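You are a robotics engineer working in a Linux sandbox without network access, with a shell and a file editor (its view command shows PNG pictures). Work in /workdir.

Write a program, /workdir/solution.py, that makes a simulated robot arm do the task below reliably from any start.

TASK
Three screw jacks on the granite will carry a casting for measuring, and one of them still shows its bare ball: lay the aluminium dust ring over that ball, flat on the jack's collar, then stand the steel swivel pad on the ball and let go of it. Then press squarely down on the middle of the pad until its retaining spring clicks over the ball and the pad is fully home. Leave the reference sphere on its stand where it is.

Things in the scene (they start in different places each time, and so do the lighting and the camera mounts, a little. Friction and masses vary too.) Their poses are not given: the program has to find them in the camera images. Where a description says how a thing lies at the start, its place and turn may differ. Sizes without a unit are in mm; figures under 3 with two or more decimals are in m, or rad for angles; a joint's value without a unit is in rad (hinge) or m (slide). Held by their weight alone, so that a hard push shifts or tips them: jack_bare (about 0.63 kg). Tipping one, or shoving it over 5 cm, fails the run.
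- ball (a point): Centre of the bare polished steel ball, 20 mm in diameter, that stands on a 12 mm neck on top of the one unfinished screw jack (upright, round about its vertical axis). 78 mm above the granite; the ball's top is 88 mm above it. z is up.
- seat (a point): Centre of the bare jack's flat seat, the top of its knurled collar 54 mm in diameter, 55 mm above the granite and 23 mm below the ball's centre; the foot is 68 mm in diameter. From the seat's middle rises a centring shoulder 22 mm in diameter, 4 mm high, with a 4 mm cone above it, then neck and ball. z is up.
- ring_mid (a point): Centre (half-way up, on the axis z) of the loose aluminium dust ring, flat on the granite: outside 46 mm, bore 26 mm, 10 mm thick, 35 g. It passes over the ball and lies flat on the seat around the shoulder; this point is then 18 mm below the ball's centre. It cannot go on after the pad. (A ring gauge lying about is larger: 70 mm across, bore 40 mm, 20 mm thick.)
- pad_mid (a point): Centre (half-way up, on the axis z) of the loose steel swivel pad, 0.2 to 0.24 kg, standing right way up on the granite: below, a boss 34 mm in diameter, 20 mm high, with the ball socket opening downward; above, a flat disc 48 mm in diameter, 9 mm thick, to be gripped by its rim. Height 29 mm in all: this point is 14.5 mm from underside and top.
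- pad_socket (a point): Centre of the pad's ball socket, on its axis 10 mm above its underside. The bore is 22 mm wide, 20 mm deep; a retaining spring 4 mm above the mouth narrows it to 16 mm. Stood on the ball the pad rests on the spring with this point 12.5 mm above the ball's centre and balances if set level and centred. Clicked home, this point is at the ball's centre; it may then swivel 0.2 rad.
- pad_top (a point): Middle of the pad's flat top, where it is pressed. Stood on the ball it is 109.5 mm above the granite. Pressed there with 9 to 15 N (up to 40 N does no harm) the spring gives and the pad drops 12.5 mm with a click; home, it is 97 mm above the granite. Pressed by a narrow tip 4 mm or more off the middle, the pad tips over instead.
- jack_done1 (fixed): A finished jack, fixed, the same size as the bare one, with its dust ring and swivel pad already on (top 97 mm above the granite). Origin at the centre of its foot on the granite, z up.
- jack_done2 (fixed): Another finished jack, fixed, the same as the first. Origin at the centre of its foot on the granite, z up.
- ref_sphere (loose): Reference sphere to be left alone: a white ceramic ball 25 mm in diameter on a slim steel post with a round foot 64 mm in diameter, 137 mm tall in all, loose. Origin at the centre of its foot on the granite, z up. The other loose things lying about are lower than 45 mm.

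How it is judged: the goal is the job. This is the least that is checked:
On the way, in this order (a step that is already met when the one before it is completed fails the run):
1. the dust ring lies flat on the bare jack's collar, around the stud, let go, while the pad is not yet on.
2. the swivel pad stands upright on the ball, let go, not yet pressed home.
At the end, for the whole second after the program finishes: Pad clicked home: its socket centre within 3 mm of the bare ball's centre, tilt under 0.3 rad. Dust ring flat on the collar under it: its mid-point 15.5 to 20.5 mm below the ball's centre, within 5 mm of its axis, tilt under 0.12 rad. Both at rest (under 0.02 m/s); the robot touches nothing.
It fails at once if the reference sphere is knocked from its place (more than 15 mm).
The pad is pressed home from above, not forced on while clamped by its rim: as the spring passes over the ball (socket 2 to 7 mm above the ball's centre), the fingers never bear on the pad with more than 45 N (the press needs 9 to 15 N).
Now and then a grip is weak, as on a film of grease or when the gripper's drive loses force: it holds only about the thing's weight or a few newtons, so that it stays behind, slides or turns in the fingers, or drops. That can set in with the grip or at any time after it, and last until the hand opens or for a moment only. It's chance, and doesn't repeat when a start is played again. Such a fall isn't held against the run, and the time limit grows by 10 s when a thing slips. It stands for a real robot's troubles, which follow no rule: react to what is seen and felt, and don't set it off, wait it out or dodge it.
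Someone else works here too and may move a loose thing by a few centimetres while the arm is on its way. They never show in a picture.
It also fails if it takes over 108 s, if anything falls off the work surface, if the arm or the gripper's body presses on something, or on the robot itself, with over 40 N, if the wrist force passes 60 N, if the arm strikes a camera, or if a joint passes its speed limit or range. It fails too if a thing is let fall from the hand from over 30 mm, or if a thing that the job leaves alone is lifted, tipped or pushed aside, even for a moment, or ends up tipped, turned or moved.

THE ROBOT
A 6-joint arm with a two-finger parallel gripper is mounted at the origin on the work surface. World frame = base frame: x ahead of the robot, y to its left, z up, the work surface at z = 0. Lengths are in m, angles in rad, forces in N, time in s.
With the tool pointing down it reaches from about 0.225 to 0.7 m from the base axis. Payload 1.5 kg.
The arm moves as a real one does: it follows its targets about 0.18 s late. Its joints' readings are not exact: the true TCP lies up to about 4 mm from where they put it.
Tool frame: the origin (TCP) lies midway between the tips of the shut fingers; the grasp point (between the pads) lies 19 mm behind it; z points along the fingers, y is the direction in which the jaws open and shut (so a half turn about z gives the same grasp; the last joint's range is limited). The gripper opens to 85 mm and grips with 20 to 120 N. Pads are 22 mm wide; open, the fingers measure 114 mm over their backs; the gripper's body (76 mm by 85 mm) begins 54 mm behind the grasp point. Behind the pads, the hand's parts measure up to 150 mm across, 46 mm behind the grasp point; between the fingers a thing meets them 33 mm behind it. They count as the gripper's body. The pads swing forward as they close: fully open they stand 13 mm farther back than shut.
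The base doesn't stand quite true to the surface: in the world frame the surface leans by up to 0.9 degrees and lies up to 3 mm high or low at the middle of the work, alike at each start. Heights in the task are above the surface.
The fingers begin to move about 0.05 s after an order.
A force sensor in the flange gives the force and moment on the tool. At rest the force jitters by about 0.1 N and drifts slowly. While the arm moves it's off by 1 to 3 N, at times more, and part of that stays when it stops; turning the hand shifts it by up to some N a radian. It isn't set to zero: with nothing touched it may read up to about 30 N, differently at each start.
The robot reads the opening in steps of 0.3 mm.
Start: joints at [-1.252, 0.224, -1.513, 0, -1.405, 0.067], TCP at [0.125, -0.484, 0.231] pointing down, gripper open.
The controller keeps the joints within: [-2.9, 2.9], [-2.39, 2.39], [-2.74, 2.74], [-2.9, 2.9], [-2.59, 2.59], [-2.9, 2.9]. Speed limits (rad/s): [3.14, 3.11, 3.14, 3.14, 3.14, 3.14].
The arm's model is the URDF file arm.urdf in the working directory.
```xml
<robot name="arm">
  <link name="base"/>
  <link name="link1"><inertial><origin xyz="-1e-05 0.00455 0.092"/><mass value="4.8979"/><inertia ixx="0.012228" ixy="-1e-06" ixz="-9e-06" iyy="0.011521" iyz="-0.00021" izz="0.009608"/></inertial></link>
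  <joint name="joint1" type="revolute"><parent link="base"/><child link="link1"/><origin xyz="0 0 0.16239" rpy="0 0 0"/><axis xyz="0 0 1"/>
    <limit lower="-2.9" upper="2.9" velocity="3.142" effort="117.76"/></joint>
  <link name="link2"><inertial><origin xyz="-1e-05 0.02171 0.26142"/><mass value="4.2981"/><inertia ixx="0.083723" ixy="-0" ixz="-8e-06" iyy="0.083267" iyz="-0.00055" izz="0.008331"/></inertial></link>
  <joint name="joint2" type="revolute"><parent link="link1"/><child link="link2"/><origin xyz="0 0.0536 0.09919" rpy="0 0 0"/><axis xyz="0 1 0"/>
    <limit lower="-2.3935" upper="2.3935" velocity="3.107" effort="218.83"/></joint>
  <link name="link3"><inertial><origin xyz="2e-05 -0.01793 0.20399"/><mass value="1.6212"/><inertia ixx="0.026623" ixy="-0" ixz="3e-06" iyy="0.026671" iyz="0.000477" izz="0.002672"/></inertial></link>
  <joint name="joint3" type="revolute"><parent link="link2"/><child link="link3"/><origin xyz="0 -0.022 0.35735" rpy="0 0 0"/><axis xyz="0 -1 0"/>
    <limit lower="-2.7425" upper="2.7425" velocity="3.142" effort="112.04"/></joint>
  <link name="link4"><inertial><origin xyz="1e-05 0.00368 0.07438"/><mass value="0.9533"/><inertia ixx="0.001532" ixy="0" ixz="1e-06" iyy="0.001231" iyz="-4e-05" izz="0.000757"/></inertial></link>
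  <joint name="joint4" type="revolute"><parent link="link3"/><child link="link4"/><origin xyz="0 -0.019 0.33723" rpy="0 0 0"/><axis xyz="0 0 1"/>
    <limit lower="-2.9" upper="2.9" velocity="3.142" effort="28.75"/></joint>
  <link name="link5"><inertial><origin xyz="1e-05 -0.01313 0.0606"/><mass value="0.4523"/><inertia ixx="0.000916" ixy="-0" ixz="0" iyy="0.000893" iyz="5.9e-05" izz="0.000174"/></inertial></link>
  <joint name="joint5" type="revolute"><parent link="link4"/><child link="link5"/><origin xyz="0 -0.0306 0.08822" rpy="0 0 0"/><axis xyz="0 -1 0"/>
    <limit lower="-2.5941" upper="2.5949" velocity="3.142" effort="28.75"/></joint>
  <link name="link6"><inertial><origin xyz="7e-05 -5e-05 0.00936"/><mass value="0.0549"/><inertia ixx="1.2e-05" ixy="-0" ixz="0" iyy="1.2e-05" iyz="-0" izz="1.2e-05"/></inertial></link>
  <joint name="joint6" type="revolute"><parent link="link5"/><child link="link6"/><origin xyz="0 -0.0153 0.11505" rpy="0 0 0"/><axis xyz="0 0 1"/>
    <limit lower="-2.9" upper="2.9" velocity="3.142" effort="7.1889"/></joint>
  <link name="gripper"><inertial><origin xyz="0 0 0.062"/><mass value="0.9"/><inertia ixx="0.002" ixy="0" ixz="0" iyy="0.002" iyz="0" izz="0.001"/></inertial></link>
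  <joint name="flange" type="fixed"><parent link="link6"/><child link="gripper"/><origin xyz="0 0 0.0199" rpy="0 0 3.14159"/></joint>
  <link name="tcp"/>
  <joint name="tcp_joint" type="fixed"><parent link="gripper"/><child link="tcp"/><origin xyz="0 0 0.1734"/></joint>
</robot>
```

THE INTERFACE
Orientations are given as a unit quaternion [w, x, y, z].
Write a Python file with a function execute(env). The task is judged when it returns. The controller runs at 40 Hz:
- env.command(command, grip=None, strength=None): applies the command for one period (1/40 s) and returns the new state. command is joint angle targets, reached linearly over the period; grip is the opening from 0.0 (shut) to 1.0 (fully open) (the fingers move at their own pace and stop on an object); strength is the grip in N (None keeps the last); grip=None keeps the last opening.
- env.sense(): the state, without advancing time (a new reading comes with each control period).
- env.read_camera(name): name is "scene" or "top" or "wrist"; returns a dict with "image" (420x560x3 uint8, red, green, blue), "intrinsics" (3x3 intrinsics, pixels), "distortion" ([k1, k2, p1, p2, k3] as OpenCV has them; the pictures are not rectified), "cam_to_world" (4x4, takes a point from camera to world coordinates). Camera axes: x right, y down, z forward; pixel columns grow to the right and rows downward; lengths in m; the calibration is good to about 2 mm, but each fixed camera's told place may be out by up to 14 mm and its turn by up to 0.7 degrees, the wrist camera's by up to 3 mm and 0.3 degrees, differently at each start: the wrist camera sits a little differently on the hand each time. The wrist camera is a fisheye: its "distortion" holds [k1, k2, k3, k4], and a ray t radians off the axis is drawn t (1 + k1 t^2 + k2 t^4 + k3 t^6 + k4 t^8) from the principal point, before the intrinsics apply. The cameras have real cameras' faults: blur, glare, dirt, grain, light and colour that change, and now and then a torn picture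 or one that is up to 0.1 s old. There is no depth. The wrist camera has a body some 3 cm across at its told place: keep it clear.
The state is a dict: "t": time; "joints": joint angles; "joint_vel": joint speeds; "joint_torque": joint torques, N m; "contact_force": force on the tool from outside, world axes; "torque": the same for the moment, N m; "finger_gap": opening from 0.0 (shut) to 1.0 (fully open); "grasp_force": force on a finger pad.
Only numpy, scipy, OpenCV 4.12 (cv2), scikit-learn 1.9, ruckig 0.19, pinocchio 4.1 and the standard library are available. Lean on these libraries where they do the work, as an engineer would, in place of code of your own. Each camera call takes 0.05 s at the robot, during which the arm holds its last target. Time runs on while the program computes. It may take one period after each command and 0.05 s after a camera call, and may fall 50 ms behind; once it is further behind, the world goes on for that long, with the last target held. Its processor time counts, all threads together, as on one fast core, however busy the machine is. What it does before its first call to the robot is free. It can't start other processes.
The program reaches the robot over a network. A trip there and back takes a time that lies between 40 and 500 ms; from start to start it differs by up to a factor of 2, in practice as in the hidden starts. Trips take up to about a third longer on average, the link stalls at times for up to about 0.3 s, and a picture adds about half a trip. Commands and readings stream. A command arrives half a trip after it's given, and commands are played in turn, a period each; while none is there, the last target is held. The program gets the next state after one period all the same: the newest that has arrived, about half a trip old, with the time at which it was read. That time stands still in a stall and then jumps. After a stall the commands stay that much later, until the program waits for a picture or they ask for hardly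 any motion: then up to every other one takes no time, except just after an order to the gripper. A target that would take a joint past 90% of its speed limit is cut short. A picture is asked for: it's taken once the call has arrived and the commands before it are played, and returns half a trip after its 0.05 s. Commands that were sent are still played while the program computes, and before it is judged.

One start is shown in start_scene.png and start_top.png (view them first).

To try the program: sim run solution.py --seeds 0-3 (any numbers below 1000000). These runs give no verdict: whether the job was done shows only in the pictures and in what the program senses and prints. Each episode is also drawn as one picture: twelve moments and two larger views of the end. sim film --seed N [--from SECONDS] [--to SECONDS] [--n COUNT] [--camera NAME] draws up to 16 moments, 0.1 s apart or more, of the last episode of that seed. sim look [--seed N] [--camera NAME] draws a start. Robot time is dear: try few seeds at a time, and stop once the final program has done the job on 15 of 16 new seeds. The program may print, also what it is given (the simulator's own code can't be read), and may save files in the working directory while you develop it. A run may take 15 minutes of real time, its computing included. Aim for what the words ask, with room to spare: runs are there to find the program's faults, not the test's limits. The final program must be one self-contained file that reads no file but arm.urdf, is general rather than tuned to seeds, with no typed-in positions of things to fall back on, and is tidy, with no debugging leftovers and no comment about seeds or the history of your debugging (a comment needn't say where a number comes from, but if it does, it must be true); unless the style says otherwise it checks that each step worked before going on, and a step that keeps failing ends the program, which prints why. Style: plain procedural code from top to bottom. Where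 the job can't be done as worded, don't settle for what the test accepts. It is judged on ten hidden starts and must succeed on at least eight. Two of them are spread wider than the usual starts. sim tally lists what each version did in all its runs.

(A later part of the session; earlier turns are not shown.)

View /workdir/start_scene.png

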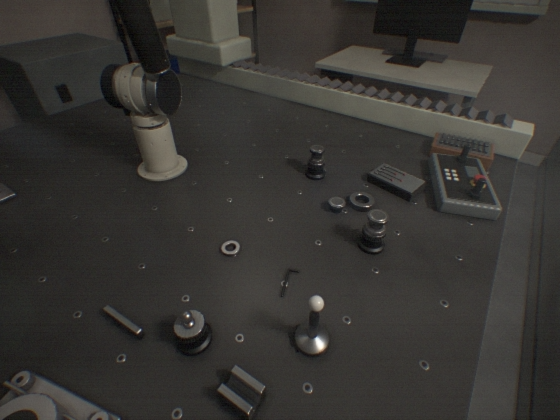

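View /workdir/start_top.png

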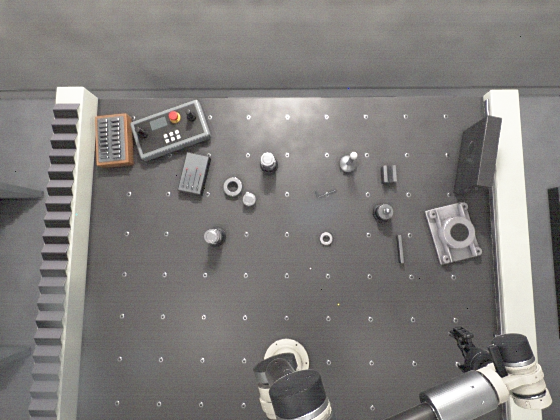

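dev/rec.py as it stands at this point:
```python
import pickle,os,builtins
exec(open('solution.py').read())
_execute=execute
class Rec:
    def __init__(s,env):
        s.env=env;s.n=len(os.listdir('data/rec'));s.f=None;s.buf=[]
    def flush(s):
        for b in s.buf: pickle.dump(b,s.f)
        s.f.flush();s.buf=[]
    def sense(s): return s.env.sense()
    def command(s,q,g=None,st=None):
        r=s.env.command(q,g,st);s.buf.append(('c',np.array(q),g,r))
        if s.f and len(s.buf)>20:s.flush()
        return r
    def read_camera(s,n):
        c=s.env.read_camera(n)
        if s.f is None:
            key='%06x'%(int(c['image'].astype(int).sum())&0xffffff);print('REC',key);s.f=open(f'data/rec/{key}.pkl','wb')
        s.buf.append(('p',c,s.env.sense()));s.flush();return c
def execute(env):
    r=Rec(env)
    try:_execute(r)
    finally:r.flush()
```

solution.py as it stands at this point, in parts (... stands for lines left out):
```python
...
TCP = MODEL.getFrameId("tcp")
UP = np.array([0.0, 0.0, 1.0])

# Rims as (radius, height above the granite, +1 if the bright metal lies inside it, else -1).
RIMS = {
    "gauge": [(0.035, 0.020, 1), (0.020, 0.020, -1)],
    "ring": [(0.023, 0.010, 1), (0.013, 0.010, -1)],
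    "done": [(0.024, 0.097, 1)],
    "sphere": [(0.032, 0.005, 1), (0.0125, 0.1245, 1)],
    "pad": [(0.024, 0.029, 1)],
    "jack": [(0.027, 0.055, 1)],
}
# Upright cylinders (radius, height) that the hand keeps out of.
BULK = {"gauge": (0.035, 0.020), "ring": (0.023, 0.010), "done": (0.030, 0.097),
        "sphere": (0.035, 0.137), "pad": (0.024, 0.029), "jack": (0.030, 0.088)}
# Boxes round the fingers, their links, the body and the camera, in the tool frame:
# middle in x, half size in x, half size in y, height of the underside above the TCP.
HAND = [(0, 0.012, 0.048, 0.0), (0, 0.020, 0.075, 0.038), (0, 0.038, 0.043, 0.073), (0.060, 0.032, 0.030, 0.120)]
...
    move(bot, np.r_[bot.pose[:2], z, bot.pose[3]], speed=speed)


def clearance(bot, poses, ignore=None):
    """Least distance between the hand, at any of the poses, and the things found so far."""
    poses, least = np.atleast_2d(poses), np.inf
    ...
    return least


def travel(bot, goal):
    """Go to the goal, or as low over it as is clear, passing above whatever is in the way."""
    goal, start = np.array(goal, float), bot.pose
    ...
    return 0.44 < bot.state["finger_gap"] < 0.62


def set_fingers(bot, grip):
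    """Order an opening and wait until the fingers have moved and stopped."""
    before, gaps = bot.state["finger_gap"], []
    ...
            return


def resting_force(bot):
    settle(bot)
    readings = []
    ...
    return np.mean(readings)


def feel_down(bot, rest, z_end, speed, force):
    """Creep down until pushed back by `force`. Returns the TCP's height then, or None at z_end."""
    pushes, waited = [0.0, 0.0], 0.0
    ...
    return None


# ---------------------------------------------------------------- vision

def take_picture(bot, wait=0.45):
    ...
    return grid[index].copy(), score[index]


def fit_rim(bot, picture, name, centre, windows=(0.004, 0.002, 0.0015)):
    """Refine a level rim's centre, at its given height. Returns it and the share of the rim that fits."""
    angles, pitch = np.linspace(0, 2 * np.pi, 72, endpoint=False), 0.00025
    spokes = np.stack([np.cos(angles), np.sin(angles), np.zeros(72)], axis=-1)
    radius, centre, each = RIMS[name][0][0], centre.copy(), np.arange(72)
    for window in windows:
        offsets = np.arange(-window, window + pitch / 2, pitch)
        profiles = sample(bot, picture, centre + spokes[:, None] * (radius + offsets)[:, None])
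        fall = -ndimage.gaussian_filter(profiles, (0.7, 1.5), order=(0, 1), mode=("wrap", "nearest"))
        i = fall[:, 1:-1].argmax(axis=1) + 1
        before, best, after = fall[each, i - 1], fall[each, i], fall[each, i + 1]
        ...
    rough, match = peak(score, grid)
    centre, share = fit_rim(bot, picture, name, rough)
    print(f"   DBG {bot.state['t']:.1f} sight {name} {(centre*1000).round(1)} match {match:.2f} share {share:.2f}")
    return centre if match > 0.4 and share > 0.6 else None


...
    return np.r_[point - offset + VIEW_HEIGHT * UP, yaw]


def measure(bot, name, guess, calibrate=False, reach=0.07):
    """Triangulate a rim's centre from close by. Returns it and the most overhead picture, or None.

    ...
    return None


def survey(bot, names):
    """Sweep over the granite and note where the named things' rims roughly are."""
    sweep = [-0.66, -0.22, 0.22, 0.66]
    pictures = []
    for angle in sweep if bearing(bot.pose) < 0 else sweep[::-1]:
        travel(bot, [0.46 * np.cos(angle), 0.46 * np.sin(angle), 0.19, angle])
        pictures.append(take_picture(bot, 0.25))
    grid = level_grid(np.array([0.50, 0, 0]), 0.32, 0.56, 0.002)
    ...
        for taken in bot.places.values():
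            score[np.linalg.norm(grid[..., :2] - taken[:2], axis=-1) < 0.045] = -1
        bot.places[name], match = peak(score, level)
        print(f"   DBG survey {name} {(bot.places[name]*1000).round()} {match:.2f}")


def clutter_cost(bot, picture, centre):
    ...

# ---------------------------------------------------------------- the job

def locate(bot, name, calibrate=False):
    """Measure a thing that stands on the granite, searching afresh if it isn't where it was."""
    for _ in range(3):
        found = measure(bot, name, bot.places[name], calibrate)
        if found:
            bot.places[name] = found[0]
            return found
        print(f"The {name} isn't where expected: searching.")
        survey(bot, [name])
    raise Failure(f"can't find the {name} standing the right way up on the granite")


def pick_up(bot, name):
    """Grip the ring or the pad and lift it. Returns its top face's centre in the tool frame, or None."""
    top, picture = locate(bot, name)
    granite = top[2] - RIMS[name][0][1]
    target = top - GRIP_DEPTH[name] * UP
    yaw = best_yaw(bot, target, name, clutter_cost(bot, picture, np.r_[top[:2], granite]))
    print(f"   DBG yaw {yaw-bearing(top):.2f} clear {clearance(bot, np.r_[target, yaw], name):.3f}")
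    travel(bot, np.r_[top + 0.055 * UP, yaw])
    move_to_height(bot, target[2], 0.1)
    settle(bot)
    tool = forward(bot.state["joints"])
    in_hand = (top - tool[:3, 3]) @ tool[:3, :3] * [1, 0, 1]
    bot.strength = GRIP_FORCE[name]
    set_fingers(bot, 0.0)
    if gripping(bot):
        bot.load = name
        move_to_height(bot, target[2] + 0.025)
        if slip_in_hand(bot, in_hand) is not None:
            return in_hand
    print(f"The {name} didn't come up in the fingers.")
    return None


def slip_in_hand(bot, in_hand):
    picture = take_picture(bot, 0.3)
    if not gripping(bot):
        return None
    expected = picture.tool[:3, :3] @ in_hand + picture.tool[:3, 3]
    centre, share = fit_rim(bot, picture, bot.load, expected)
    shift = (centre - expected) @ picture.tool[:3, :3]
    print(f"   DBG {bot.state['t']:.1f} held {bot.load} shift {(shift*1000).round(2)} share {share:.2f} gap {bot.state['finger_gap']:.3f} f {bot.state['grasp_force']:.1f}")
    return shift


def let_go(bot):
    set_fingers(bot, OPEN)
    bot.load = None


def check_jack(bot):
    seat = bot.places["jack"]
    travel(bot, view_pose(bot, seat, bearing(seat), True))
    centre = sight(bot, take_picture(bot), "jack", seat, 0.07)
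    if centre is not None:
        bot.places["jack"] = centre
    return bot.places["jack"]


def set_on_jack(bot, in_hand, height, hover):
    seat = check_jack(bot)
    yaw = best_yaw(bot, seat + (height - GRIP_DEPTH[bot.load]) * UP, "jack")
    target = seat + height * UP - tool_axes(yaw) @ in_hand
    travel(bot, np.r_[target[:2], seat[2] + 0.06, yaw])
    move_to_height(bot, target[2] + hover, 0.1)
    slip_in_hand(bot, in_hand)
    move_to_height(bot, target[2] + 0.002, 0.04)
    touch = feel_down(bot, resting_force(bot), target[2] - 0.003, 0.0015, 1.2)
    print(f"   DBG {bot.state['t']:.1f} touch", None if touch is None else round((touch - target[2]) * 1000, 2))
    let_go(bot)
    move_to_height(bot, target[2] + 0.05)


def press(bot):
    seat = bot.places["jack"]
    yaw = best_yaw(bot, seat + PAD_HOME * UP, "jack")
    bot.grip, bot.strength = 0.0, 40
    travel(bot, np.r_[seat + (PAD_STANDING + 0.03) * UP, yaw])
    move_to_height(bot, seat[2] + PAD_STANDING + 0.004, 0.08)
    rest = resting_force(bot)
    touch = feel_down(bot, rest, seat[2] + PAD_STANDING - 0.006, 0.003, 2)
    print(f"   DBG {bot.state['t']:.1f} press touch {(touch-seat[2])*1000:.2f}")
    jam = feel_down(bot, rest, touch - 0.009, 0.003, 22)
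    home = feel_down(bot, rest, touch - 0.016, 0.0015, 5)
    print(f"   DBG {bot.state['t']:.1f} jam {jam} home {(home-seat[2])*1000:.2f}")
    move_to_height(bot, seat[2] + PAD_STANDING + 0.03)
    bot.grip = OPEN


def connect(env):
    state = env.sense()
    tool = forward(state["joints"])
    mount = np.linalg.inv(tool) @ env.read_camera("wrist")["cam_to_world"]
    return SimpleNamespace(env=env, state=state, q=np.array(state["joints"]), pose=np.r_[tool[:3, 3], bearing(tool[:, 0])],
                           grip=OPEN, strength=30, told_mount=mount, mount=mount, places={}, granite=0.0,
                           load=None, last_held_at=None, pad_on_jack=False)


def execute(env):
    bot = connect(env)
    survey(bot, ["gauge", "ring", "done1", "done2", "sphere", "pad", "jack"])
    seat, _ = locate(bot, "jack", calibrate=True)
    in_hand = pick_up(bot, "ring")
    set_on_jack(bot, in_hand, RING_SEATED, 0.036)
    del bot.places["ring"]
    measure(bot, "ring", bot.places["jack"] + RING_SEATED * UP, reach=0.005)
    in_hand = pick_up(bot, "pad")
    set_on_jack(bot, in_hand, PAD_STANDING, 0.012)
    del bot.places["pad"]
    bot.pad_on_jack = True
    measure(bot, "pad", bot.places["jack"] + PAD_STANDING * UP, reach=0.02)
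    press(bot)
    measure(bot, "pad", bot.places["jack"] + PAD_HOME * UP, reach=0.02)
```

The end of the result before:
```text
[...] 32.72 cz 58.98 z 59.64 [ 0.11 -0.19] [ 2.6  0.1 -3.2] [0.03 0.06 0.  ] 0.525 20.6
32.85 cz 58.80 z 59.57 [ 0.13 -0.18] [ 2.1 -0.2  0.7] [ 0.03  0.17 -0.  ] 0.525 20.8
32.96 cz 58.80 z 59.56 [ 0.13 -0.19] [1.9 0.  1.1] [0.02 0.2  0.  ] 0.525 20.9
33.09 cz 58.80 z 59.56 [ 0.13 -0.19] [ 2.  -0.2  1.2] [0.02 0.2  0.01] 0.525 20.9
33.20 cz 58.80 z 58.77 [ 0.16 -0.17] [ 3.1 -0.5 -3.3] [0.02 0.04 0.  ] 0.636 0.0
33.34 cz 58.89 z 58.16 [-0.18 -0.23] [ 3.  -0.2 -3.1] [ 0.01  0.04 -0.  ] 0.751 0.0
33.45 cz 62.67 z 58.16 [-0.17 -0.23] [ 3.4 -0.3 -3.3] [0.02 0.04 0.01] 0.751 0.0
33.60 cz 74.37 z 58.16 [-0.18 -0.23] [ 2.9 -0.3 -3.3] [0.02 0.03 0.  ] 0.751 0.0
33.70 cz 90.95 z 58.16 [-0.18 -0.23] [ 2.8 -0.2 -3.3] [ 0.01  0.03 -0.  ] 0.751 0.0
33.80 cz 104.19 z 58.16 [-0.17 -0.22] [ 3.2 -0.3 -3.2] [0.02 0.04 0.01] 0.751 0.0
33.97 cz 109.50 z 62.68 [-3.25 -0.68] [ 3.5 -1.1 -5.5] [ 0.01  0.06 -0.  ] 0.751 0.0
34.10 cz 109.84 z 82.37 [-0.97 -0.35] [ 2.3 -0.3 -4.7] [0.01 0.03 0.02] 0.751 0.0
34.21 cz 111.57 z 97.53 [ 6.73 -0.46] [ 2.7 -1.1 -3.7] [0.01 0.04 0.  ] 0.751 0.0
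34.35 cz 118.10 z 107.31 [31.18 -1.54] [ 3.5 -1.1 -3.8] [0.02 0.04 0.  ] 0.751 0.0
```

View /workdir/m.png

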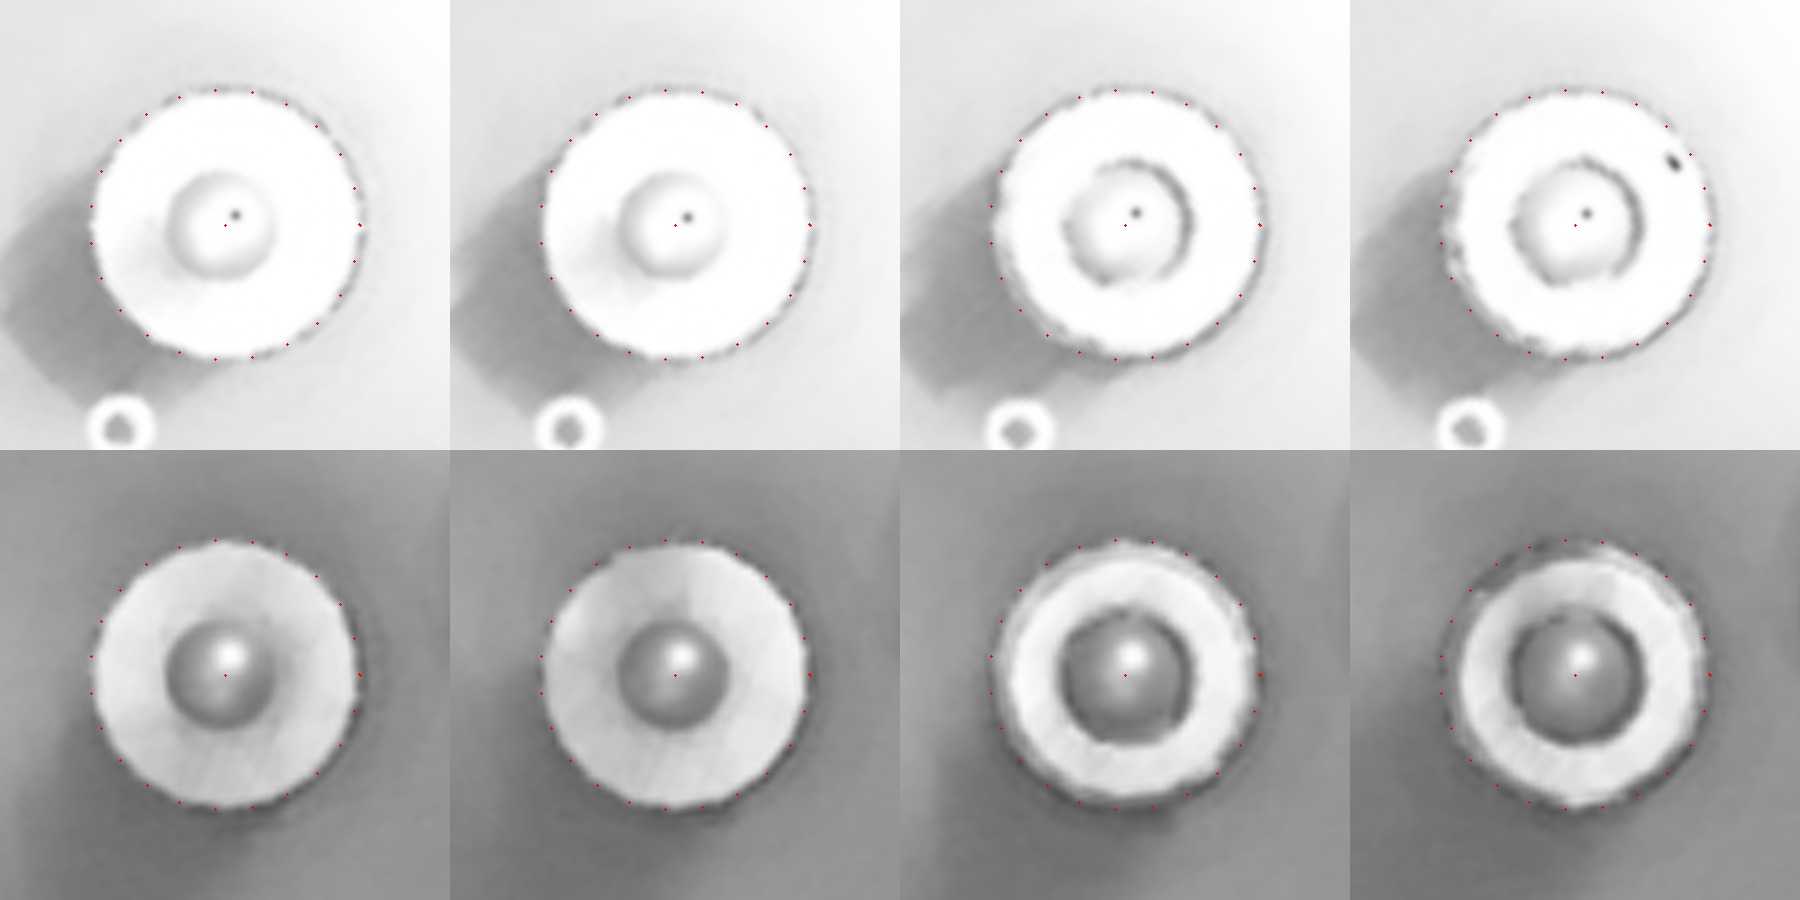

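```bash
cd /workdir; python - <<'E'
s=open('solution.py').read()
def rep(a,b):
    global s
    assert s.count(a)==1,a
    s=s.replace(a,b)
rep('''# Rims as (radius, height above the granite, +1 if the bright metal lies inside it, else -1).
''','''# Rims as (radius, height above the granite, +1 if the bright metal lies inside it, else -1).
# A thing's position is the centre of its first rim.
''')
rep('''    "jack": [(0.027, 0.055, 1)],
''','''    "jack": [(0.027, 0.055, 1)],
    "seated ring": [(0.013, 0.065, -1), (0.0235, 0.065, 1)],
''')
rep('''BULK = {"gauge": (0.035, 0.020), "ring": (0.023, 0.010), "done": (0.030, 0.097),
        "sphere": (0.035, 0.137), "pad": (0.024, 0.029), "jack": (0.030, 0.088)}
''','''BULK = {
    "gauge": [(0.035, 0.020)],
    "ring": [(0.023, 0.010)],
    "done": [(0.034, 0.020), (0.028, 0.097)],
    "sphere": [(0.032, 0.025), (0.022, 0.137)],
    "pad": [(0.024, 0.029)],
    "jack": [(0.034, 0.020), (0.027, 0.088)],
    "pad on jack": [(0.024, 0.110)],
}
''')
a=s.index('def clearance');b=s.index('def travel')
s=s[:a]+'''def clearance(bot, poses, ignore=()):
    """Least distance between the hand, at any of the poses, and the things found so far."""
    poses, least = np.atleast_2d(poses), np.inf
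    c, s = np.cos(poses[:, 3]), np.sin(poses[:, 3])
    for name, place in bot.places.items():
        if name in ignore or name == bot.load:
            continue
        dx, dy = (place[:2] - poses[:, :2]).T
        for middle, half_x, half_y, underside in HAND + [LOAD] * bool(bot.load):
            to_axis = np.hypot(np.maximum(np.abs(c * dx + s * dy - middle) - half_x, 0),
                               np.maximum(np.abs(c * dy - s * dx) - half_y, 0))
            for radius, top in BULK[name.rstrip("12")]:
                least = min(least, np.maximum(to_axis - radius, poses[:, 2] + underside - top - bot.granite).min())
    return least


'''+s[b:]
a=s.index('def set_fingers');b=s.index('def resting_force')
s=s[:a]+'''def close_fingers(bot, strength):
    """Shut the fingers and wait until the readings show that they have moved and stopped."""
    bot.grip, bot.strength = 0.0, strength
    gap, since = bot.state["finger_gap"], bot.state["t"]
    for _ in range(80):
        step(bot, bot.pose)
        if abs(bot.state["finger_gap"] - gap) > 0.005:
            gap, since = bot.state["finger_gap"], bot.state["t"]
        elif gap < OPEN - 0.05 and bot.state["t"] - since > 0.1:
            return


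def let_go(bot):
    bot.grip, bot.load = OPEN, None
    hold(bot, 0.45)


'''+s[b:]
a=s.index('def feel_down');b=s.index('# ---------------------------------------------------------------- vision')
s=s[:a]+'''def feel_down(bot, rest, z_end, speed, force, linger=0.6):
    """Creep down until pushed back by `force`. Returns the TCP's height then, or None at z_end.

    The readings come late, so it goes on listening for `linger` seconds after the last command.
    """
    heights = [*np.arange(bot.pose[2], z_end, -speed * DT), *[min(z_end, bot.pose[2])] * round(linger / DT)]
    pushes = [0.0, 0.0]
    for z in heights:
        step(bot, np.r_[bot.pose[:2], z, bot.pose[3]])
        pushes.append(bot.state["contact_force"][2] - rest)
        if np.median(pushes[-3:]) > force:
            return tcp_position(bot)[2]
    return None


'''+s[b:]
rep("def fit_rim(bot, picture, name, centre, windows=(0.004, 0.002, 0.0015)):","def fit_rim(bot, picture, name, centre):")
rep('''    radius, centre, each = RIMS[name][0][0], centre.copy(), np.arange(72)
    for window in windows:''','''    (radius, _, sign), centre, each = RIMS[name][0], centre.copy(), np.arange(72)
    for window in (radius / 7, 0.002, 0.0015):''')
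rep("fall = -ndimage","fall = -sign * ndimage")
rep("return centre if match > 0.4 and share > 0.6 else None","return centre if match > 0.4 and share > 0.55 else None")
rep("def measure(bot, name, guess, calibrate=False, reach=0.07):","def measure(bot, name, guess, reach, calibrate=False):")
rep('''def survey(bot, names):
    """Sweep over the granite and note where the named things' rims roughly are."""
    sweep = [-0.66, -0.22, 0.22, 0.66]
    pictures = []
    for angle in sweep if bearing(bot.pose) < 0 else sweep[::-1]:
        travel(bot, [0.46 * np.cos(angle), 0.46 * np.sin(angle), 0.19, angle])''','''def survey(bot, names, radius):
    """Sweep the hand along an arc and note roughly where the named things are, in that order."""
    sweep = [-0.66, -0.22, 0.22, 0.66]
    pictures = []
    for angle in sweep if bearing(bot.pose) < 0 else sweep[::-1]:
        travel(bot, [radius * np.cos(angle), radius * np.sin(angle), 0.19, angle])''')
rep('''        print(f"   DBG survey {name} {(bot.places[name]*1000).round()} {match:.2f}")
''','''        print(f"   DBG survey {name} {(bot.places[name]*1000).round()} {match:.2f} next {score[np.linalg.norm(level-bot.places[name],axis=-1)>.04].max():.2f}")
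''')
a=s.index('def locate')
s=s[:a]+'''def locate(bot, name, calibrate=False):
    """Measure a thing that stands on the granite, searching afresh if it isn't near where it was."""
    for radius in (0.40, 0.52, None):
        found = measure(bot, name, bot.places[name], 0.12, calibrate)
        if found:
            bot.places[name] = found[0]
            bot.granite = found[0][2] - RIMS[name][0][1]
            return found
        if radius:
            print(f"The {name} isn't where expected: searching.")
            survey(bot, [name], radius)
    raise Failure(f"can't find the {name} standing the right way up on the granite")


def slide_in_hand(bot, picture, in_hand):
    """How far the held part has slid toward the fingertips, or None if the picture doesn't tell."""
    axes, origin = picture.tool[:3, :3], picture.tool[:3, 3]
    fits = [fit_rim(bot, picture, bot.load, origin + axes @ (in_hand + slide * UP)) for slide in (0, 0.006, 0.012)]
    centre, share = max(fits, key=lambda fit: fit[1])
    eye = bot.mount[:3, 3]
    ray = (centre - origin) @ axes - eye
    point = eye + ray * (in_hand[0] - eye[0]) / ray[0]
    slide = point[2] - in_hand[2]
    print(f"   DBG {bot.state['t']:.1f} held {bot.load} slide {slide*1000:.2f} y {point[1]*1000:.2f} share {[round(float(f[1]),2) for f in fits]} gap {bot.state['finger_gap']:.3f} f {bot.state['grasp_force']:.1f}")
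    return slide if share > 0.5 and abs(point[1]) < 0.002 and -0.004 < slide < 0.022 else None


def pick_up(bot, name):
    """Grip the ring or the pad and lift it. Returns the centre of its top face in the tool frame."""
    lift = 0.026
    for _ in range(TRIES):
        top, picture = locate(bot, name)
        target = top - GRIP_DEPTH[name] * UP
        yaw = best_yaw(bot, target, [name], clutter_cost(bot, picture, np.r_[top[:2], bot.granite]))
        print(f"   DBG yaw {yaw-bearing(top):.2f} clear {clearance(bot, np.r_[target, yaw], [name]):.3f}")
        if clearance(bot, np.r_[target, yaw], [name]) < -0.005:
            raise Failure(f"there is no room for the hand round the {name}")
        travel(bot, np.r_[top + 0.055 * UP, yaw])
        move_to_height(bot, target[2], 0.1)
        settle(bot)
        tool = forward(bot.state["joints"])
        in_hand = (top - tool[:3, 3]) @ tool[:3, :3] * [1, 0, 1]    # the fingers centre it in y
        close_fingers(bot, GRIP_FORCE[name])
        if gripping(bot):
            bot.load = name
            move_to_height(bot, target[2] + lift)
            picture = take_picture(bot, 0.3)
            if gripping(bot):
                slide = slide_in_hand(bot, picture, in_hand) or 0.0
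                if slide < 0.003 and bot.state["grasp_force"] > 0.5 * GRIP_FORCE[name]:
                    return in_hand
                move_to_height(bot, target[2] + slide + 0.002, 0.08)
                hold(bot, 0.2)
        print(f"The grip on the {name} didn't hold: trying again.")
        let_go(bot)
        move_to_height(bot, top[2] + VIEW_HEIGHT)
    raise Failure(f"the {name} won't stay in the fingers")


def look_down_on_jack(bot, name, guess, reach):
    """Sight the seat or the seated ring from straight above. Returns its centre, or None, and the picture."""
    for turn in (0.0, 0.8):
        travel(bot, view_pose(bot, np.r_[guess[:2], bot.places["jack"][2]], bearing(guess) + turn, True))
        picture = take_picture(bot)
        centre = sight(bot, picture, name, guess, reach)
        if centre is not None or (bot.load and not gripping(bot)):
            break
    return centre, picture


def set_on_jack(bot, in_hand, height, hover, mark):
    """Carry the held part to the jack, lower it until its top is `height` above the seat and let go.

    It waits `hover` higher for a last look at the grip. `mark` is the (name, centre) of a rim that
    shows whether the jack has been moved. Returns whether the part was felt to land where it should.
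    """
    name, (mark_name, mark_centre) = bot.load, mark
    for _ in range(TRIES):
        centre, picture = look_down_on_jack(bot, mark_name, mark_centre, 0.07)
        if not gripping(bot):
            break
        if centre is not None and np.linalg.norm(centre - mark_centre) > 0.002:
            print("The jack has been moved.")
            bot.places["jack"] = bot.places["jack"] + centre - mark_centre
            mark_centre = centre
        seat = bot.places["jack"]
        yaw = best_yaw(bot, seat + (height - GRIP_DEPTH[name]) * UP, ["jack"])
        target = seat + height * UP - tool_axes(yaw) @ in_hand
        slide = slide_in_hand(bot, picture, in_hand) or 0.0
        travel(bot, np.r_[target[:2], max(seat[2] + VIEW_HEIGHT, target[2] + slide + hover), yaw])
        move_to_height(bot, target[2] + slide + hover, 0.1)
        picture = take_picture(bot, 0.3)
        if not gripping(bot):
            break
        free = bot.state["contact_force"][2]
        last_slide = slide_in_hand(bot, picture, in_hand)
        landing = target[2] + (slide if last_slide is None else last_slide)
        move_to_height(bot, landing + (0.008 if last_slide is None else 0.0025), 0.05)
        rest = resting_force(bot)
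        print(f"   DBG rest-free {rest-free:.2f}")
        if rest - free > 6:
            print(f"The {name} met the jack too early: trying again.")
            move_to_height(bot, landing + hover + 0.01)
            continue
        touch = feel_down(bot, rest, landing - 0.002, 0.002, 1.2)
        print(f"   DBG {bot.state['t']:.1f} touch", None if touch is None else round((touch - landing) * 1000, 2))
        landed = gripping(bot) and touch is not None and abs(touch - landing) < 0.003
        let_go(bot)
        move_to_height(bot, seat[2] + height + 0.045)
        return landed
    else:
        raise Failure(f"the {name} won't go onto the jack")
    print(f"The {name} slipped out of the fingers.")
    let_go(bot)
    return False


def over_jack(bot, point):
    return np.linalg.norm(point[:2] - bot.places["jack"][:2]) < 0.04


def note_fall(bot, name):
    """Expect a lost part below the last place where the fingers held it."""
    bot.places[name] = np.r_[bot.last_held_at[:2], bot.granite + RIMS[name][0][1]]


def fit_ring(bot):
    """Lay the ring on the seat. Returns the centre of its bore there."""
    for _ in range(TRIES):
        in_hand = pick_up(bot, "ring")
        landed = set_on_jack(bot, in_hand, RING_SEATED, 0.036, ("jack", bot.places["jack"]))
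        del bot.places["ring"]
        if over_jack(bot, bot.last_held_at):
            expected = bot.places["jack"] + RING_SEATED * UP
            bore, _ = look_down_on_jack(bot, "seated ring", expected, 0.006)
            if bore is not None and np.linalg.norm(bore - expected) < 0.004:
                return bore
            if bore is None and landed:
                return expected
        note_fall(bot, "ring")
    raise Failure("the ring won't lie on the seat")


def straighten_pad(bot, top):
    """Pinch a leaning pad, along its lean, about the ball's axis, which swings it upright."""
    seat = bot.places["jack"]
    lean = bearing(top - seat)
    target = seat + (PAD_STANDING - GRIP_DEPTH["pad"]) * UP
    yaw = best_yaw(bot, target, ["jack", "pad on jack"], lambda yaw: 5 * np.cos(yaw - lean) ** 2)
    bot.grip = 1.0
    travel(bot, np.r_[seat + (PAD_STANDING + 0.03) * UP, yaw])
    move_to_height(bot, target[2], 0.08)
    bot.strength = 20
    for bot.grip in np.linspace(0.85, 0.565, 30):
        step(bot, bot.pose)
    hold(bot, 0.3)
    let_go(bot)
    move_to_height(bot, top[2] + 0.045)


def pad_on_ball(bot):
    """The centre of the pad's top if it is on the ball, upright, or None if it is not on the ball."""
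    for _ in range(TRIES):
        seat = bot.places["jack"]
        bot.places["pad on jack"] = seat
        found = measure(bot, "pad", seat + PAD_STANDING * UP, 0.02)
        if found is None:
            del bot.places["pad on jack"]
            return None
        top = found[0]
        if np.linalg.norm((top - seat)[:2]) < 0.0035 or top[2] - seat[2] < (PAD_STANDING + PAD_HOME) / 2:
            return top
        print("The pad leans: straightening it.")
        straighten_pad(bot, top)
    raise Failure("the pad won't stand upright on the ball")


def stand_pad(bot, bore):
    """Stand the pad on the ball. Returns the centre of its top there."""
    bore_offset = bore - bot.places["jack"]
    for _ in range(TRIES):
        in_hand = pick_up(bot, "pad")
        set_on_jack(bot, in_hand, PAD_STANDING, 0.012, ("seated ring", bot.places["jack"] + bore_offset))
        del bot.places["pad"]
        top = pad_on_ball(bot) if over_jack(bot, bot.last_held_at) else None
        if top is not None:
            return top
        note_fall(bot, "pad")
    raise Failure("the pad won't stay on the ball")


def press_pad(bot, top):
    """Press the pad's middle with the shut fingertips. Returns how far it was felt to go down."""
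    yaw = best_yaw(bot, top - 0.0125 * UP, ["jack", "pad on jack"])
    bot.grip, bot.strength = 0.0, 40
    travel(bot, np.r_[top + 0.025 * UP, yaw])
    move_to_height(bot, top[2] + 0.0045, 0.08)
    rest = resting_force(bot)
    first = feel_down(bot, rest, top[2] - 0.006, 0.004, 2)
    last = None
    if first is not None:
        last = feel_down(bot, rest, first - 0.0095, 0.004, 22, linger=0.5)
        if last is None:
            last = feel_down(bot, rest, first - 0.016, 0.002, 6)
    print(f"   DBG {bot.state['t']:.1f} press first {first and (first-top[2])*1000} last {last and (last-top[2])*1000}")
    move_to_height(bot, top[2] + 0.03)
    let_go(bot)
    return 0.0 if last is None else first - last


def press_home(bot, top):
    for _ in range(TRIES):
        if top[2] - bot.places["jack"][2] < PAD_HOME + 0.003:
            print("The pad is seen to be home.")
            return
        drop = press_pad(bot, top)
        if abs(drop - (PAD_STANDING - PAD_HOME)) < 0.002:
            print(f"The pad is home: it went down {1000 * drop:.1f} mm to its stop.")
            return
        top = pad_on_ball(bot)
        if top is None:
            raise Failure("the pad came off the ball under the press")
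    raise Failure("the pad won't click home")


def connect(env):
    """Everything the program keeps track of."""
    state = env.sense()
    tool = forward(state["joints"])
    mount = np.linalg.inv(tool) @ env.read_camera("wrist")["cam_to_world"]
    return SimpleNamespace(
        env=env, state=state, q=np.array(state["joints"]), pose=np.r_[tool[:3, 3], bearing(tool[:, 0])],
        grip=OPEN, strength=30, load=None, last_held_at=None,
        told_mount=mount, mount=mount, places={}, granite=0.0)


def execute(env):
    bot = connect(env)
    try:
        survey(bot, ["gauge", "ring", "done1", "done2", "sphere", "pad", "jack"], 0.46)
        locate(bot, "jack", calibrate=True)
        bore = fit_ring(bot)
        print("The ring lies on the seat.")
        top = stand_pad(bot, bore)
        print(f"The pad is on the ball, its top {1000 * (top - bot.places['jack'])[2]:.1f} mm above the seat.")
        press_home(bot, top)
    except Failure as failure:
        print(f"Stopped: {failure}.")
'''
open('solution.py','w').write(s)
E
time sim run dev/rec.py --seeds 2-7 | cut -c1-170
```

```text
seed 2: ran (70.19 s, 1.93 s of it while the program computed)
  peaks (forces smoothed over 0.04 s; joint_speed as a share of its limit): {'wrist_N': 14.06, 'joint_speed': 0.61}; upsets: ['dust_ring was moved 19 mm at 18.4 s']
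  printed:
    REC ce9151
       DBG survey gauge [648. 162.  20.] 0.95 next 0.42
       DBG survey ring [600. -78.  10.] 0.95 next 0.33
       DBG survey done1 [360. 364.  97.] 0.88 next 0.80
       DBG survey done2 [582.  40.  97.] 0.80 next 0.61
       DBG survey sphere [ 686. -192.    5.] 0.72 next 0.39
       DBG survey pad [472.  84.  29.] 0.94 next 0.37
       DBG survey jack [ 454. -358.   55.] 0.88 next 0.39
       DBG 11.5 sight jack [ 453.8 -359.3   55. ] match 0.78 share 0.99
       DBG 13.4 sight jack [ 454.2 -357.9   55. ] match 0.84 share 0.94
       DBG 15.4 sight jack [ 453.8 -359.4   55. ] match 0.86 share 0.96
       DBG 17.3 sight jack [ 455.  -360.5   55. ] match 0.88 share 0.90
       DBG tri jack [ 455.03 -359.03   54.93] miss 0.07 mount [ 0.7 -0.9  0. ]
       DBG 19.5 sight ring [617.  -87.6  10. ] match 0.90 share 1.00
       DBG 21.3 sight ring [616.3 -87.3  10. ] match 0.91 share 1.00
       DBG tri ring [616.86 -87.48  11.74] miss 0.05 mount [ 0.7 -0.9  0. ]
       DBG yaw 1.30 clear 0.025
       DBG 26.4 held ring slide -1.16 y 0.03 share [0.9, 0.86, 0.58] gap 0.518 f 20.7
       DBG 29.8 sight jack [ 455.1 -359.    54.9] match 0.79 share 0.99
       DBG 29.8 held ring slide -1.23 y -0.32 share [0.89, 0.89, 0.32] gap 0.518 f 20.7
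       DBG 32.4 held ring slide -1.19 y -0.32 share [0.99, 0.99, 0.32] gap 0.518 f 20.7
       DBG rest-free 0.23
       DBG 35.4 touch 0.91
       DBG 38.2 sight seated ring [ 454.8 -358.7   64.9] match 0.90 share 0.93
    The ring lies on the seat.
       DBG 40.4 sight pad [473.4  84.6  29. ] match 0.88 share 0.97
       DBG 41.9 sight pad [472.6  84.5  29. ] match 0.89 share 0.99
       DBG tri pad [473.35  84.58  31.22] miss 0.00 mount [ 0.7 -0.9  0. ]
       DBG yaw 0.40 clear 0.024
       DBG 46.3 held pad slide -0.75 y -0.44 share [0.86, 0.85, 0.0] gap 0.545 f 31.1
       DBG 49.8 sight seated ring [ 455.  -358.8   64.9] match 0.92 share 0.81
       DBG 49.8 held pad slide -0.60 y -0.35 share [0.88, 0.58, 0.58] gap 0.545 f 31.1
       DBG 52.2 held pad slide -0.70 y -0.39 share [0.96, 0.58, 0.39] gap 0.545 f 31.1
       DBG rest-free -0.38
       DBG 55.0 touch 0.56
       DBG 57.7 sight pad [ 455.2 -359.   109.4] match 0.89 share 0.94
       DBG 59.2 sight pad [ 455.1 -359.   109.4] match 0.74 share 0.92
       DBG tri pad [ 455.16 -359.01  109.72] miss 0.01 mount [ 0.7 -0.9  0. ]
    The pad is on the ball, its top 54.8 mm above the seat.
       DBG 67.4 press first 0.08000691142319438 last -12.523763940462688
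    The pad is home: it went down 12.6 mm to its stop.
seed 3: ran (67.7 s, 2.08 s of it while the program computed)
  peaks (forces smoothed over 0.04 s; joint_speed as a share of its limit): {'wrist_N': 13.34, 'joint_speed': 0.63}; upsets: ['dust_ring was moved 25 mm at 3.1 s']
  printed:
    REC 24be6a
       DBG survey gauge [632. 138.  20.] 0.94 next 0.31
       DBG survey ring [494.  60.  10.] 0.92 next 0.39
       DBG survey done1 [426. 372.  97.] 0.88 next 0.82
       DBG survey done2 [ 494. -174.   97.] 0.82 next 0.51
       DBG survey sphere [ 710. -272.    5.] 0.73 next 0.31
       DBG survey pad [ 588. -148.   29.] 0.91 next 0.39
       DBG survey jack [690.  52.  55.] 0.73 next 0.39
       DBG 10.9 sight jack [688.3  49.5  55. ] match 0.80 share 0.92
       DBG 12.8 sight jack [686.5  49.5  55. ] match 0.89 share 0.93
       DBG 14.7 sight jack [686.8  49.2  55. ] match 0.88 share 0.97
       DBG 16.7 sight jack [687.   49.5  55. ] match 0.87 share 0.96
       DBG tri jack [686.78  49.57  59.25] miss 0.12 mount [-1.35 -0.24 -0.  ]
       DBG 18.9 sight ring [493.2  59.6  10. ] match 0.92 share 0.94
       DBG 20.5 sight ring [491.9  59.5  10. ] match 0.92 share 1.00
       DBG tri ring [493.24  59.55  13.85] miss 0.04 mount [-1.35 -0.24 -0.  ]
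       DBG yaw 0.10 clear 0.070
       DBG 24.7 held ring slide -0.07 y -0.11 share [0.86, 0.85, 0.6] gap 0.525 f 20.5
       DBG 27.3 sight jack [686.7  49.7  59.3] match 0.75 share 0.99
       DBG 27.3 held ring slide 0.53 y -0.13 share [0.9, 0.9, 0.9] gap 0.525 f 20.5
       DBG 29.4 held ring slide 0.53 y -0.16 share [0.89, 0.88, 0.9] gap 0.525 f 20.5
       DBG rest-free -0.00
       DBG 33.2 touch -0.59
       DBG 36.0 sight seated ring [687.1  49.8  69.3] match 0.87 share 0.85
    The ring lies on the seat.
       DBG 37.8 sight pad [ 584.8 -148.4   29. ] match 0.91 share 1.00
       DBG 39.6 sight pad [ 583.8 -148.3   29. ] match 0.90 share 1.00
       DBG tri pad [ 584.79 -148.55   31.82] miss 0.10 mount [-1.35 -0.24 -0.  ]
       DBG yaw 0.90 clear 0.022
       DBG 45.1 held pad slide -0.75 y 0.10 share [0.96, 0.96, 0.53] gap 0.545 f 31.2
       DBG 48.0 sight seated ring [686.9  49.6  69.3] match 0.86 share 0.76
       DBG 48.0 held pad slide -0.35 y -0.09 share [0.67, 0.47, 0.47] gap 0.545 f 31.2
       DBG 50.0 held pad slide -0.22 y -0.06 share [0.78, 0.5, 0.51] gap 0.545 f 31.2
       DBG rest-free 0.23
       DBG 52.3 touch 1.24
       DBG 55.0 sight pad [686.5  50.2 113.8] match 0.88 share 0.99
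       DBG 56.5 sight pad [686.4  49.9 113.8] match 0.81 share 0.94
       DBG tri pad [686.52  50.04 114.  ] miss 0.10 mount [-1.35 -0.24 -0.  ]
    The pad is on the ball, its top 54.7 mm above the seat.
       DBG 65.0 press first -1.4869734781875614 last -13.712098229990685
    The pad is home: it went down 12.2 mm to its stop.
seed 4: ran (70.88 s, 2.06 s of it while the program computed)
  peaks (forces smoothed over 0.04 s; joint_speed as a share of its limit): {'wrist_N': 26.65, 'joint_speed': 0.61}
  printed:
    REC bf8fe3
       DBG survey gauge [678. 168.  20.] 0.97 next 0.32
       DBG survey ring [516. -38.  10.] 0.95 next 0.45
       DBG survey done1 [708.  -8.  97.] 0.94 next 0.93
       DBG survey done2 [484. 242.  97.] 0.93 next 0.53
       DBG survey sphere [ 672. -298.    5.] 0.85 next 0.31
       DBG survey pad [594. 106.  29.] 0.96 next 0.45
       DBG survey jack [ 504. -274.   55.] 0.92 next 0.44
       DBG 11.6 sight jack [ 502.8 -276.2   55. ] match 0.80 share 1.00
       DBG 13.6 sight jack [ 500.2 -277.6   55. ] match 0.86 share 1.00
       DBG 15.6 sight jack [ 502.9 -277.    55. ] match 0.87 share 1.00
       DBG 17.6 sight jack [ 503.2 -274.2   55. ] match 0.81 share 0.90
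       DBG tri jack [ 501.22 -275.38   53.36] miss 0.12 mount [-1.59 -0.17 -0.01]
       DBG 19.9 sight ring [515.1 -39.6  10. ] match 0.92 share 1.00
       DBG 21.4 sight ring [515.1 -39.8  10. ] match 0.95 share 0.99
       DBG tri ring [515.12 -39.69  10.05] miss 0.08 mount [-1.59 -0.17 -0.01]
       DBG yaw 0.20 clear 0.073
       DBG 26.1 held ring slide 0.75 y -0.06 share [0.89, 0.89, 0.92] gap 0.518 f 20.5
       DBG 29.1 sight jack [ 501.3 -275.2   53.4] match 0.82 share 1.00
       DBG 29.1 held ring slide -0.28 y 0.08 share [0.94, 0.93, 0.96] gap 0.518 f 20.5
       DBG 31.7 held ring slide -0.31 y 0.10 share [0.94, 0.94, 0.94] gap 0.518 f 20.5
       DBG rest-free -0.10
       DBG 35.0 touch 0.47
       DBG 37.8 sight seated ring [ 501.2 -275.6   63.4] match 0.85 share 0.83
    The ring lies on the seat.
       DBG 40.1 sight pad [591.6 104.1  29. ] match 0.92 share 1.00
       DBG 41.6 sight pad [591.1 103.8  29. ] match 0.92 share 1.00
       DBG tri pad [591.6  104.    30.59] miss 0.11 mount [-1.59 -0.17 -0.01]
       DBG yaw 0.90 clear 0.042
       DBG 46.6 held pad slide -0.42 y 0.14 share [0.96, 0.97, 0.51] gap 0.545 f 31.1
       DBG 50.3 sight seated ring [ 501.5 -275.5   63.4] match 0.87 share 0.82
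       DBG 50.3 held pad slide -1.04 y 0.22 share [0.85, 0.43, 0.42] gap 0.545 f 31.1
       DBG 52.8 held pad slide -0.83 y 0.17 share [0.92, 0.57, 0.4] gap 0.545 f 31.1
       DBG rest-free -0.47
       DBG 55.5 touch 0.88
       DBG 58.4 sight pad [ 501.2 -275.3  107.9] match 0.93 share 1.00
       DBG 59.9 sight pad [ 501.  -275.6  107.9] match 0.80 share 0.96
       DBG tri pad [ 501.12 -275.45  107.84] miss 0.13 mount [-1.59 -0.17 -0.01]
    The pad is on the ball, its top 54.5 mm above the seat.
       DBG 68.1 press first 2.3107282172731143 last -10.18127424694655
    The pad is home: it went down 12.5 mm to its stop.
seed 5: ran (79.62 s, 2.08 s of it while the program computed)
  peaks (forces smoothed over 0.04 s; joint_speed as a share of its limit): {'wrist_N': 13.47, 'joint_speed': 0.6}
  printed:
    REC 74afb7
       DBG survey gauge [670. 198.  20.] 0.95 next 0.29
       DBG survey ring [450.  26.  10.] 0.92 next 0.37
       DBG survey done1 [674. -24.  97.] 0.90 next 0.87
       DBG survey done2 [ 450. -204.   97.] 0.87 next 0.53
       DBG survey sphere [ 734. -278.    5.] 0.68 next 0.32
       DBG survey pad [548.  28.  29.] 0.92 next 0.42
       DBG survey jack [500. 272.  55.] 0.83 next 0.36
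       DBG 10.8 sight jack [500.5 271.7  55. ] match 0.74 share 0.99
       DBG 12.8 sight jack [497.4 268.6  55. ] match 0.79 share 0.96
       DBG 14.8 sight jack [499.6 271.3  55. ] match 0.85 share 0.89
       DBG 16.9 sight jack [497.5 273.8  55. ] match 0.84 share 0.99
       DBG tri jack [496.82 271.22  57.91] miss 0.05 mount [-3.03 -1.22  0.03]
       DBG 19.4 sight ring [447.2  26.3  10. ] match 0.89 share 1.00
       DBG 20.9 sight ring [446.8  26.2  10. ] match 0.90 share 0.99
       DBG tri ring [447.25  26.22  11.3 ] miss 0.04 mount [-3.03 -1.22  0.03]
       DBG yaw -0.60 clear 0.041
       DBG 25.5 held ring slide -0.52 y -0.20 share [0.94, 0.93, 0.94] gap 0.521 f 4.5
    The grip on the ring didn't hold: trying again.
       DBG 29.4 sight ring [447.6  26.9  11.3] match 0.89 share 0.99
       DBG 30.9 sight ring [447.6  26.8  11.3] match 0.90 share 0.99
       DBG tri ring [447.61  26.84  11.24] miss 0.02 mount [-3.03 -1.22  0.03]
       DBG yaw -0.60 clear 0.042
       DBG 35.9 held ring slide 0.08 y -0.26 share [0.9, 0.89, 0.85] gap 0.518 f 21.4
       DBG 38.9 sight jack [496.8 271.2  57.9] match 0.70 share 0.93
       DBG 38.9 held ring slide 1.20 y -0.37 share [0.85, 0.85, 0.85] gap 0.518 f 21.4
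       DBG 41.1 held ring slide 0.99 y -0.23 share [0.9, 0.9, 0.9] gap 0.518 f 21.4
       DBG rest-free -0.37
       DBG 44.8 touch -0.29
       DBG 47.5 sight seated ring [496.8 271.8  67.9] match 0.87 share 0.92
    The ring lies on the seat.
       DBG 49.4 sight pad [543.6  28.4  29. ] match 0.87 share 0.94
       DBG 50.9 sight pad [543.   28.5  29. ] match 0.86 share 0.92
       DBG tri pad [543.59  28.43  30.61] miss 0.03 mount [-3.03 -1.22  0.03]
       DBG yaw -1.10 clear 0.032
       DBG 56.6 held pad slide 1.43 y -0.16 share [0.97, 0.97, 0.97] gap 0.552 f 20.6
       DBG 59.7 sight seated ring [496.8 271.7  67.9] match 0.90 share 0.81
       DBG 59.7 held pad slide 6.13 y -0.40 share [0.58, 0.62, 0.61] gap 0.545 f 34.7
       DBG 61.7 held pad slide 6.53 y -0.46 share [0.72, 0.71, 0.64] gap 0.545 f 34.7
       DBG rest-free -0.02
       DBG 64.9 touch -0.33
       DBG 67.7 sight pad [497.3 272.5 112.4] match 0.88 share 0.92
       DBG 69.2 sight pad [497.2 272.5 112.4] match 0.71 share 0.94
       DBG tri pad [497.24 272.49 112.43] miss 0.03 mount [-3.03 -1.22  0.03]
    The pad is on the ball, its top 54.5 mm above the seat.
       DBG 76.9 press first 1.6825099045616743 last -10.478612313349068
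    The pad is home: it went down 12.2 mm to its stop.
seed 6: ran (74.16 s, 1.96 s of it while the program computed)
  peaks (forces smoothed over 0.04 s; joint_speed as a share of its limit): {'wrist_N': 15.68, 'joint_speed': 0.6}
  printed:
    REC 5389a2
       DBG survey gauge [670. 186.  20.] 0.95 next 0.30
       DBG survey ring [478. 126.  10.] 0.95 next 0.32
       DBG survey done1 [ 528. -248.   97.] 0.93 next 0.91
       DBG survey done2 [692. -66.  97.] 0.91 next 0.58
       DBG survey sphere [ 696. -218.    5.] 0.78 next 0.32
       DBG survey pad [ 430. -110.   29.] 0.96 next 0.43
       DBG survey jack [604. 324.  55.] 0.82 next 0.43
       DBG 11.9 sight jack [601.9 320.4  55. ] match 0.91 share 1.00
       DBG 14.0 sight jack [598.6 321.3  55. ] match 0.90 share 0.99
       DBG 16.2 sight jack [599.6 319.3  55. ] match 0.92 share 0.99
       DBG 18.3 sight jack [601.7 319.7  55. ] match 0.90 share 0.96
       DBG tri jack [600.37 320.92  62.38] miss 0.07 mount [-1.06 -1.05 -0.01]
       DBG 21.1 sight ring [478.2 125.1  10. ] match 0.93 share 1.00
       DBG 22.8 sight ring [476.1 124.6  10. ] match 0.93 share 0.99
       DBG tri ring [478.24 125.03  16.1 ] miss 0.07 mount [-1.06 -1.05 -0.01]
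       DBG yaw -0.30 clear 0.100
       DBG 27.9 held ring slide 0.55 y 0.23 share [0.88, 0.85, 0.83] gap 0.521 f 20.5
       DBG 30.8 sight jack [600.3 321.1  62.4] match 0.84 share 1.00
       DBG 30.8 held ring slide 0.11 y 0.24 share [0.92, 0.89, 0.88] gap 0.521 f 20.5
       DBG 33.2 held ring slide 0.33 y 0.24 share [0.92, 0.92, 0.89] gap 0.521 f 20.5
       DBG rest-free -0.11
       DBG 36.8 touch 0.8
       DBG 39.7 sight seated ring [600.6 321.7  72.4] match 0.87 share 0.85
    The ring lies on the seat.
       DBG 42.2 sight pad [ 430.4 -109.6   29. ] match 0.93 share 1.00
       DBG 44.0 sight pad [ 428.9 -109.3   29. ] match 0.93 share 0.94
       DBG tri pad [ 430.41 -109.73   33.28] miss 0.09 mount [-1.06 -1.05 -0.01]
       DBG yaw 0.00 clear 0.060
       DBG 48.8 held pad slide 0.27 y 0.20 share [0.89, 0.89, 0.51] gap 0.545 f 31.1
       DBG 52.7 sight seated ring [600.6 321.6  72.4] match 0.86 share 0.71
       DBG 52.7 held pad slide -0.07 y 0.23 share [0.99, 0.99, 0.97] gap 0.545 f 31.1
       DBG 55.0 held pad slide 0.21 y 0.21 share [0.97, 0.97, 0.28] gap 0.545 f 31.1
       DBG rest-free 0.19
       DBG 57.5 touch 1.29
       DBG 60.5 sight pad [600.3 321.5 116.9] match 0.90 share 1.00
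       DBG 62.2 sight pad [600.2 321.1 116.9] match 0.81 share 0.94
       DBG tri pad [600.36 321.39 117.73] miss 0.11 mount [-1.06 -1.05 -0.01]
    The pad is on the ball, its top 55.3 mm above the seat.
       DBG 71.2 press first -2.9261011543984248 last -15.1958175489183
    The pad is home: it went down 12.3 mm to its stop.
seed 7: ran (73.08 s, 2.06 s of it while the program computed)
  peaks (forces smoothed over 0.04 s; joint_speed as a share of its limit): {'wrist_N': 14.77, 'joint_speed': 0.61}
  printed:
    REC c60c4d
       DBG survey gauge [708. 202.  20.] 0.88 next 0.38
       DBG survey ring [426.  10.  10.] 0.95 next 0.41
       DBG survey done1 [ 416. -270.   97.] 0.89 next 0.84
       DBG survey done2 [614. 146.  97.] 0.84 next 0.56
       DBG survey sphere [ 694. -260.    5.] 0.71 next 0.29
       DBG survey pad [ 474. -180.   29.] 0.94 next 0.38
       DBG survey jack [536. 310.  55.] 0.83 next 0.33
       DBG 11.2 sight jack [535.1 308.3  55. ] match 0.87 share 1.00
       DBG 13.4 sight jack [534.3 308.   55. ] match 0.90 share 0.94
       DBG 15.4 sight jack [533.5 307.1  55. ] match 0.88 share 0.99
       DBG 17.6 sight jack [534.3 306.2  55. ] match 0.87 share 0.94
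       DBG tri jack [534.54 307.18  60.36] miss 0.16 mount [-0.99  0.49  0.  ]
       DBG 20.2 sight ring [425.    9.6  10. ] match 0.92 share 1.00
       DBG 22.0 sight ring [424.1   9.4  10. ] match 0.93 share 0.99
       DBG tri ring [425.01   9.46  12.62] miss 0.10 mount [-0.99  0.49  0.  ]
       DBG yaw 0.00 clear 0.094
       DBG 26.4 held ring slide 0.20 y -0.12 share [0.96, 0.94, 0.94] gap 0.521 f 20.5
       DBG 29.8 sight jack [534.4 307.3  60.4] match 0.78 share 1.00
       DBG 29.8 held ring slide 0.22 y 0.15 share [0.86, 0.86, 0.0] gap 0.521 f 20.5
       DBG 32.0 held ring slide 0.28 y 0.20 share [0.86, 0.88, 0.0] gap 0.521 f 20.5
       DBG rest-free -0.67
       DBG 35.7 touch -0.04
       DBG 38.6 sight seated ring [534.5 307.6  70.4] match 0.89 share 0.82
    The ring lies on the seat.
       DBG 41.1 sight pad [ 472.  -180.5   29. ] match 0.87 share 1.00
       DBG 42.8 sight pad [ 471.2 -180.3   29. ] match 0.85 share 1.00
       DBG tri pad [ 472.01 -180.54   31.43] miss 0.10 mount [-0.99  0.49  0.  ]
       DBG yaw 0.50 clear 0.020
       DBG 48.2 held pad slide 0.24 y -0.01 share [0.94, 0.93, 0.54] gap 0.545 f 31.1
       DBG 52.2 sight seated ring [534.5 307.5  70.4] match 0.89 share 0.88
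       DBG 52.2 held pad slide 0.22 y 0.23 share [0.85, 0.85, 0.53] gap 0.545 f 31.1
       DBG 54.5 held pad slide 0.19 y 0.23 share [0.82, 0.79, 0.51] gap 0.545 f 31.1
       DBG rest-free 0.28
       DBG 56.9 touch 1.45
       DBG 59.9 sight pad [534.  307.5 114.9] match 0.89 share 1.00
       DBG 61.4 sight pad [533.9 307.4 114.9] match 0.75 share 1.00
       DBG tri pad [534.06 307.5  115.34] miss 0.04 mount [-0.99  0.49  0.  ]
    The pad is on the ball, its top 55.0 mm above the seat.
       DBG 70.2 press first -0.8714595262973718 last -13.409246794779408
    The pad is home: it went down 12.5 mm to its stop.
seed 2 drawn, picture: /workdir/pics/film_19_2.png
seed 3 drawn, picture: /workdir/pics/film_19_3.png
seed 4 drawn, picture: /workdir/pics/film_19_4.png
seed 5 drawn, picture: /workdir/pics/film_19_5.png
seed 6 drawn, picture: /workdir/pics/film_19_6.png
seed 7 drawn, picture: /workdir/pics/film_19_7.png
6 run

real	2m42.678s
user	0m0.038s
sys	0m0.014s
```

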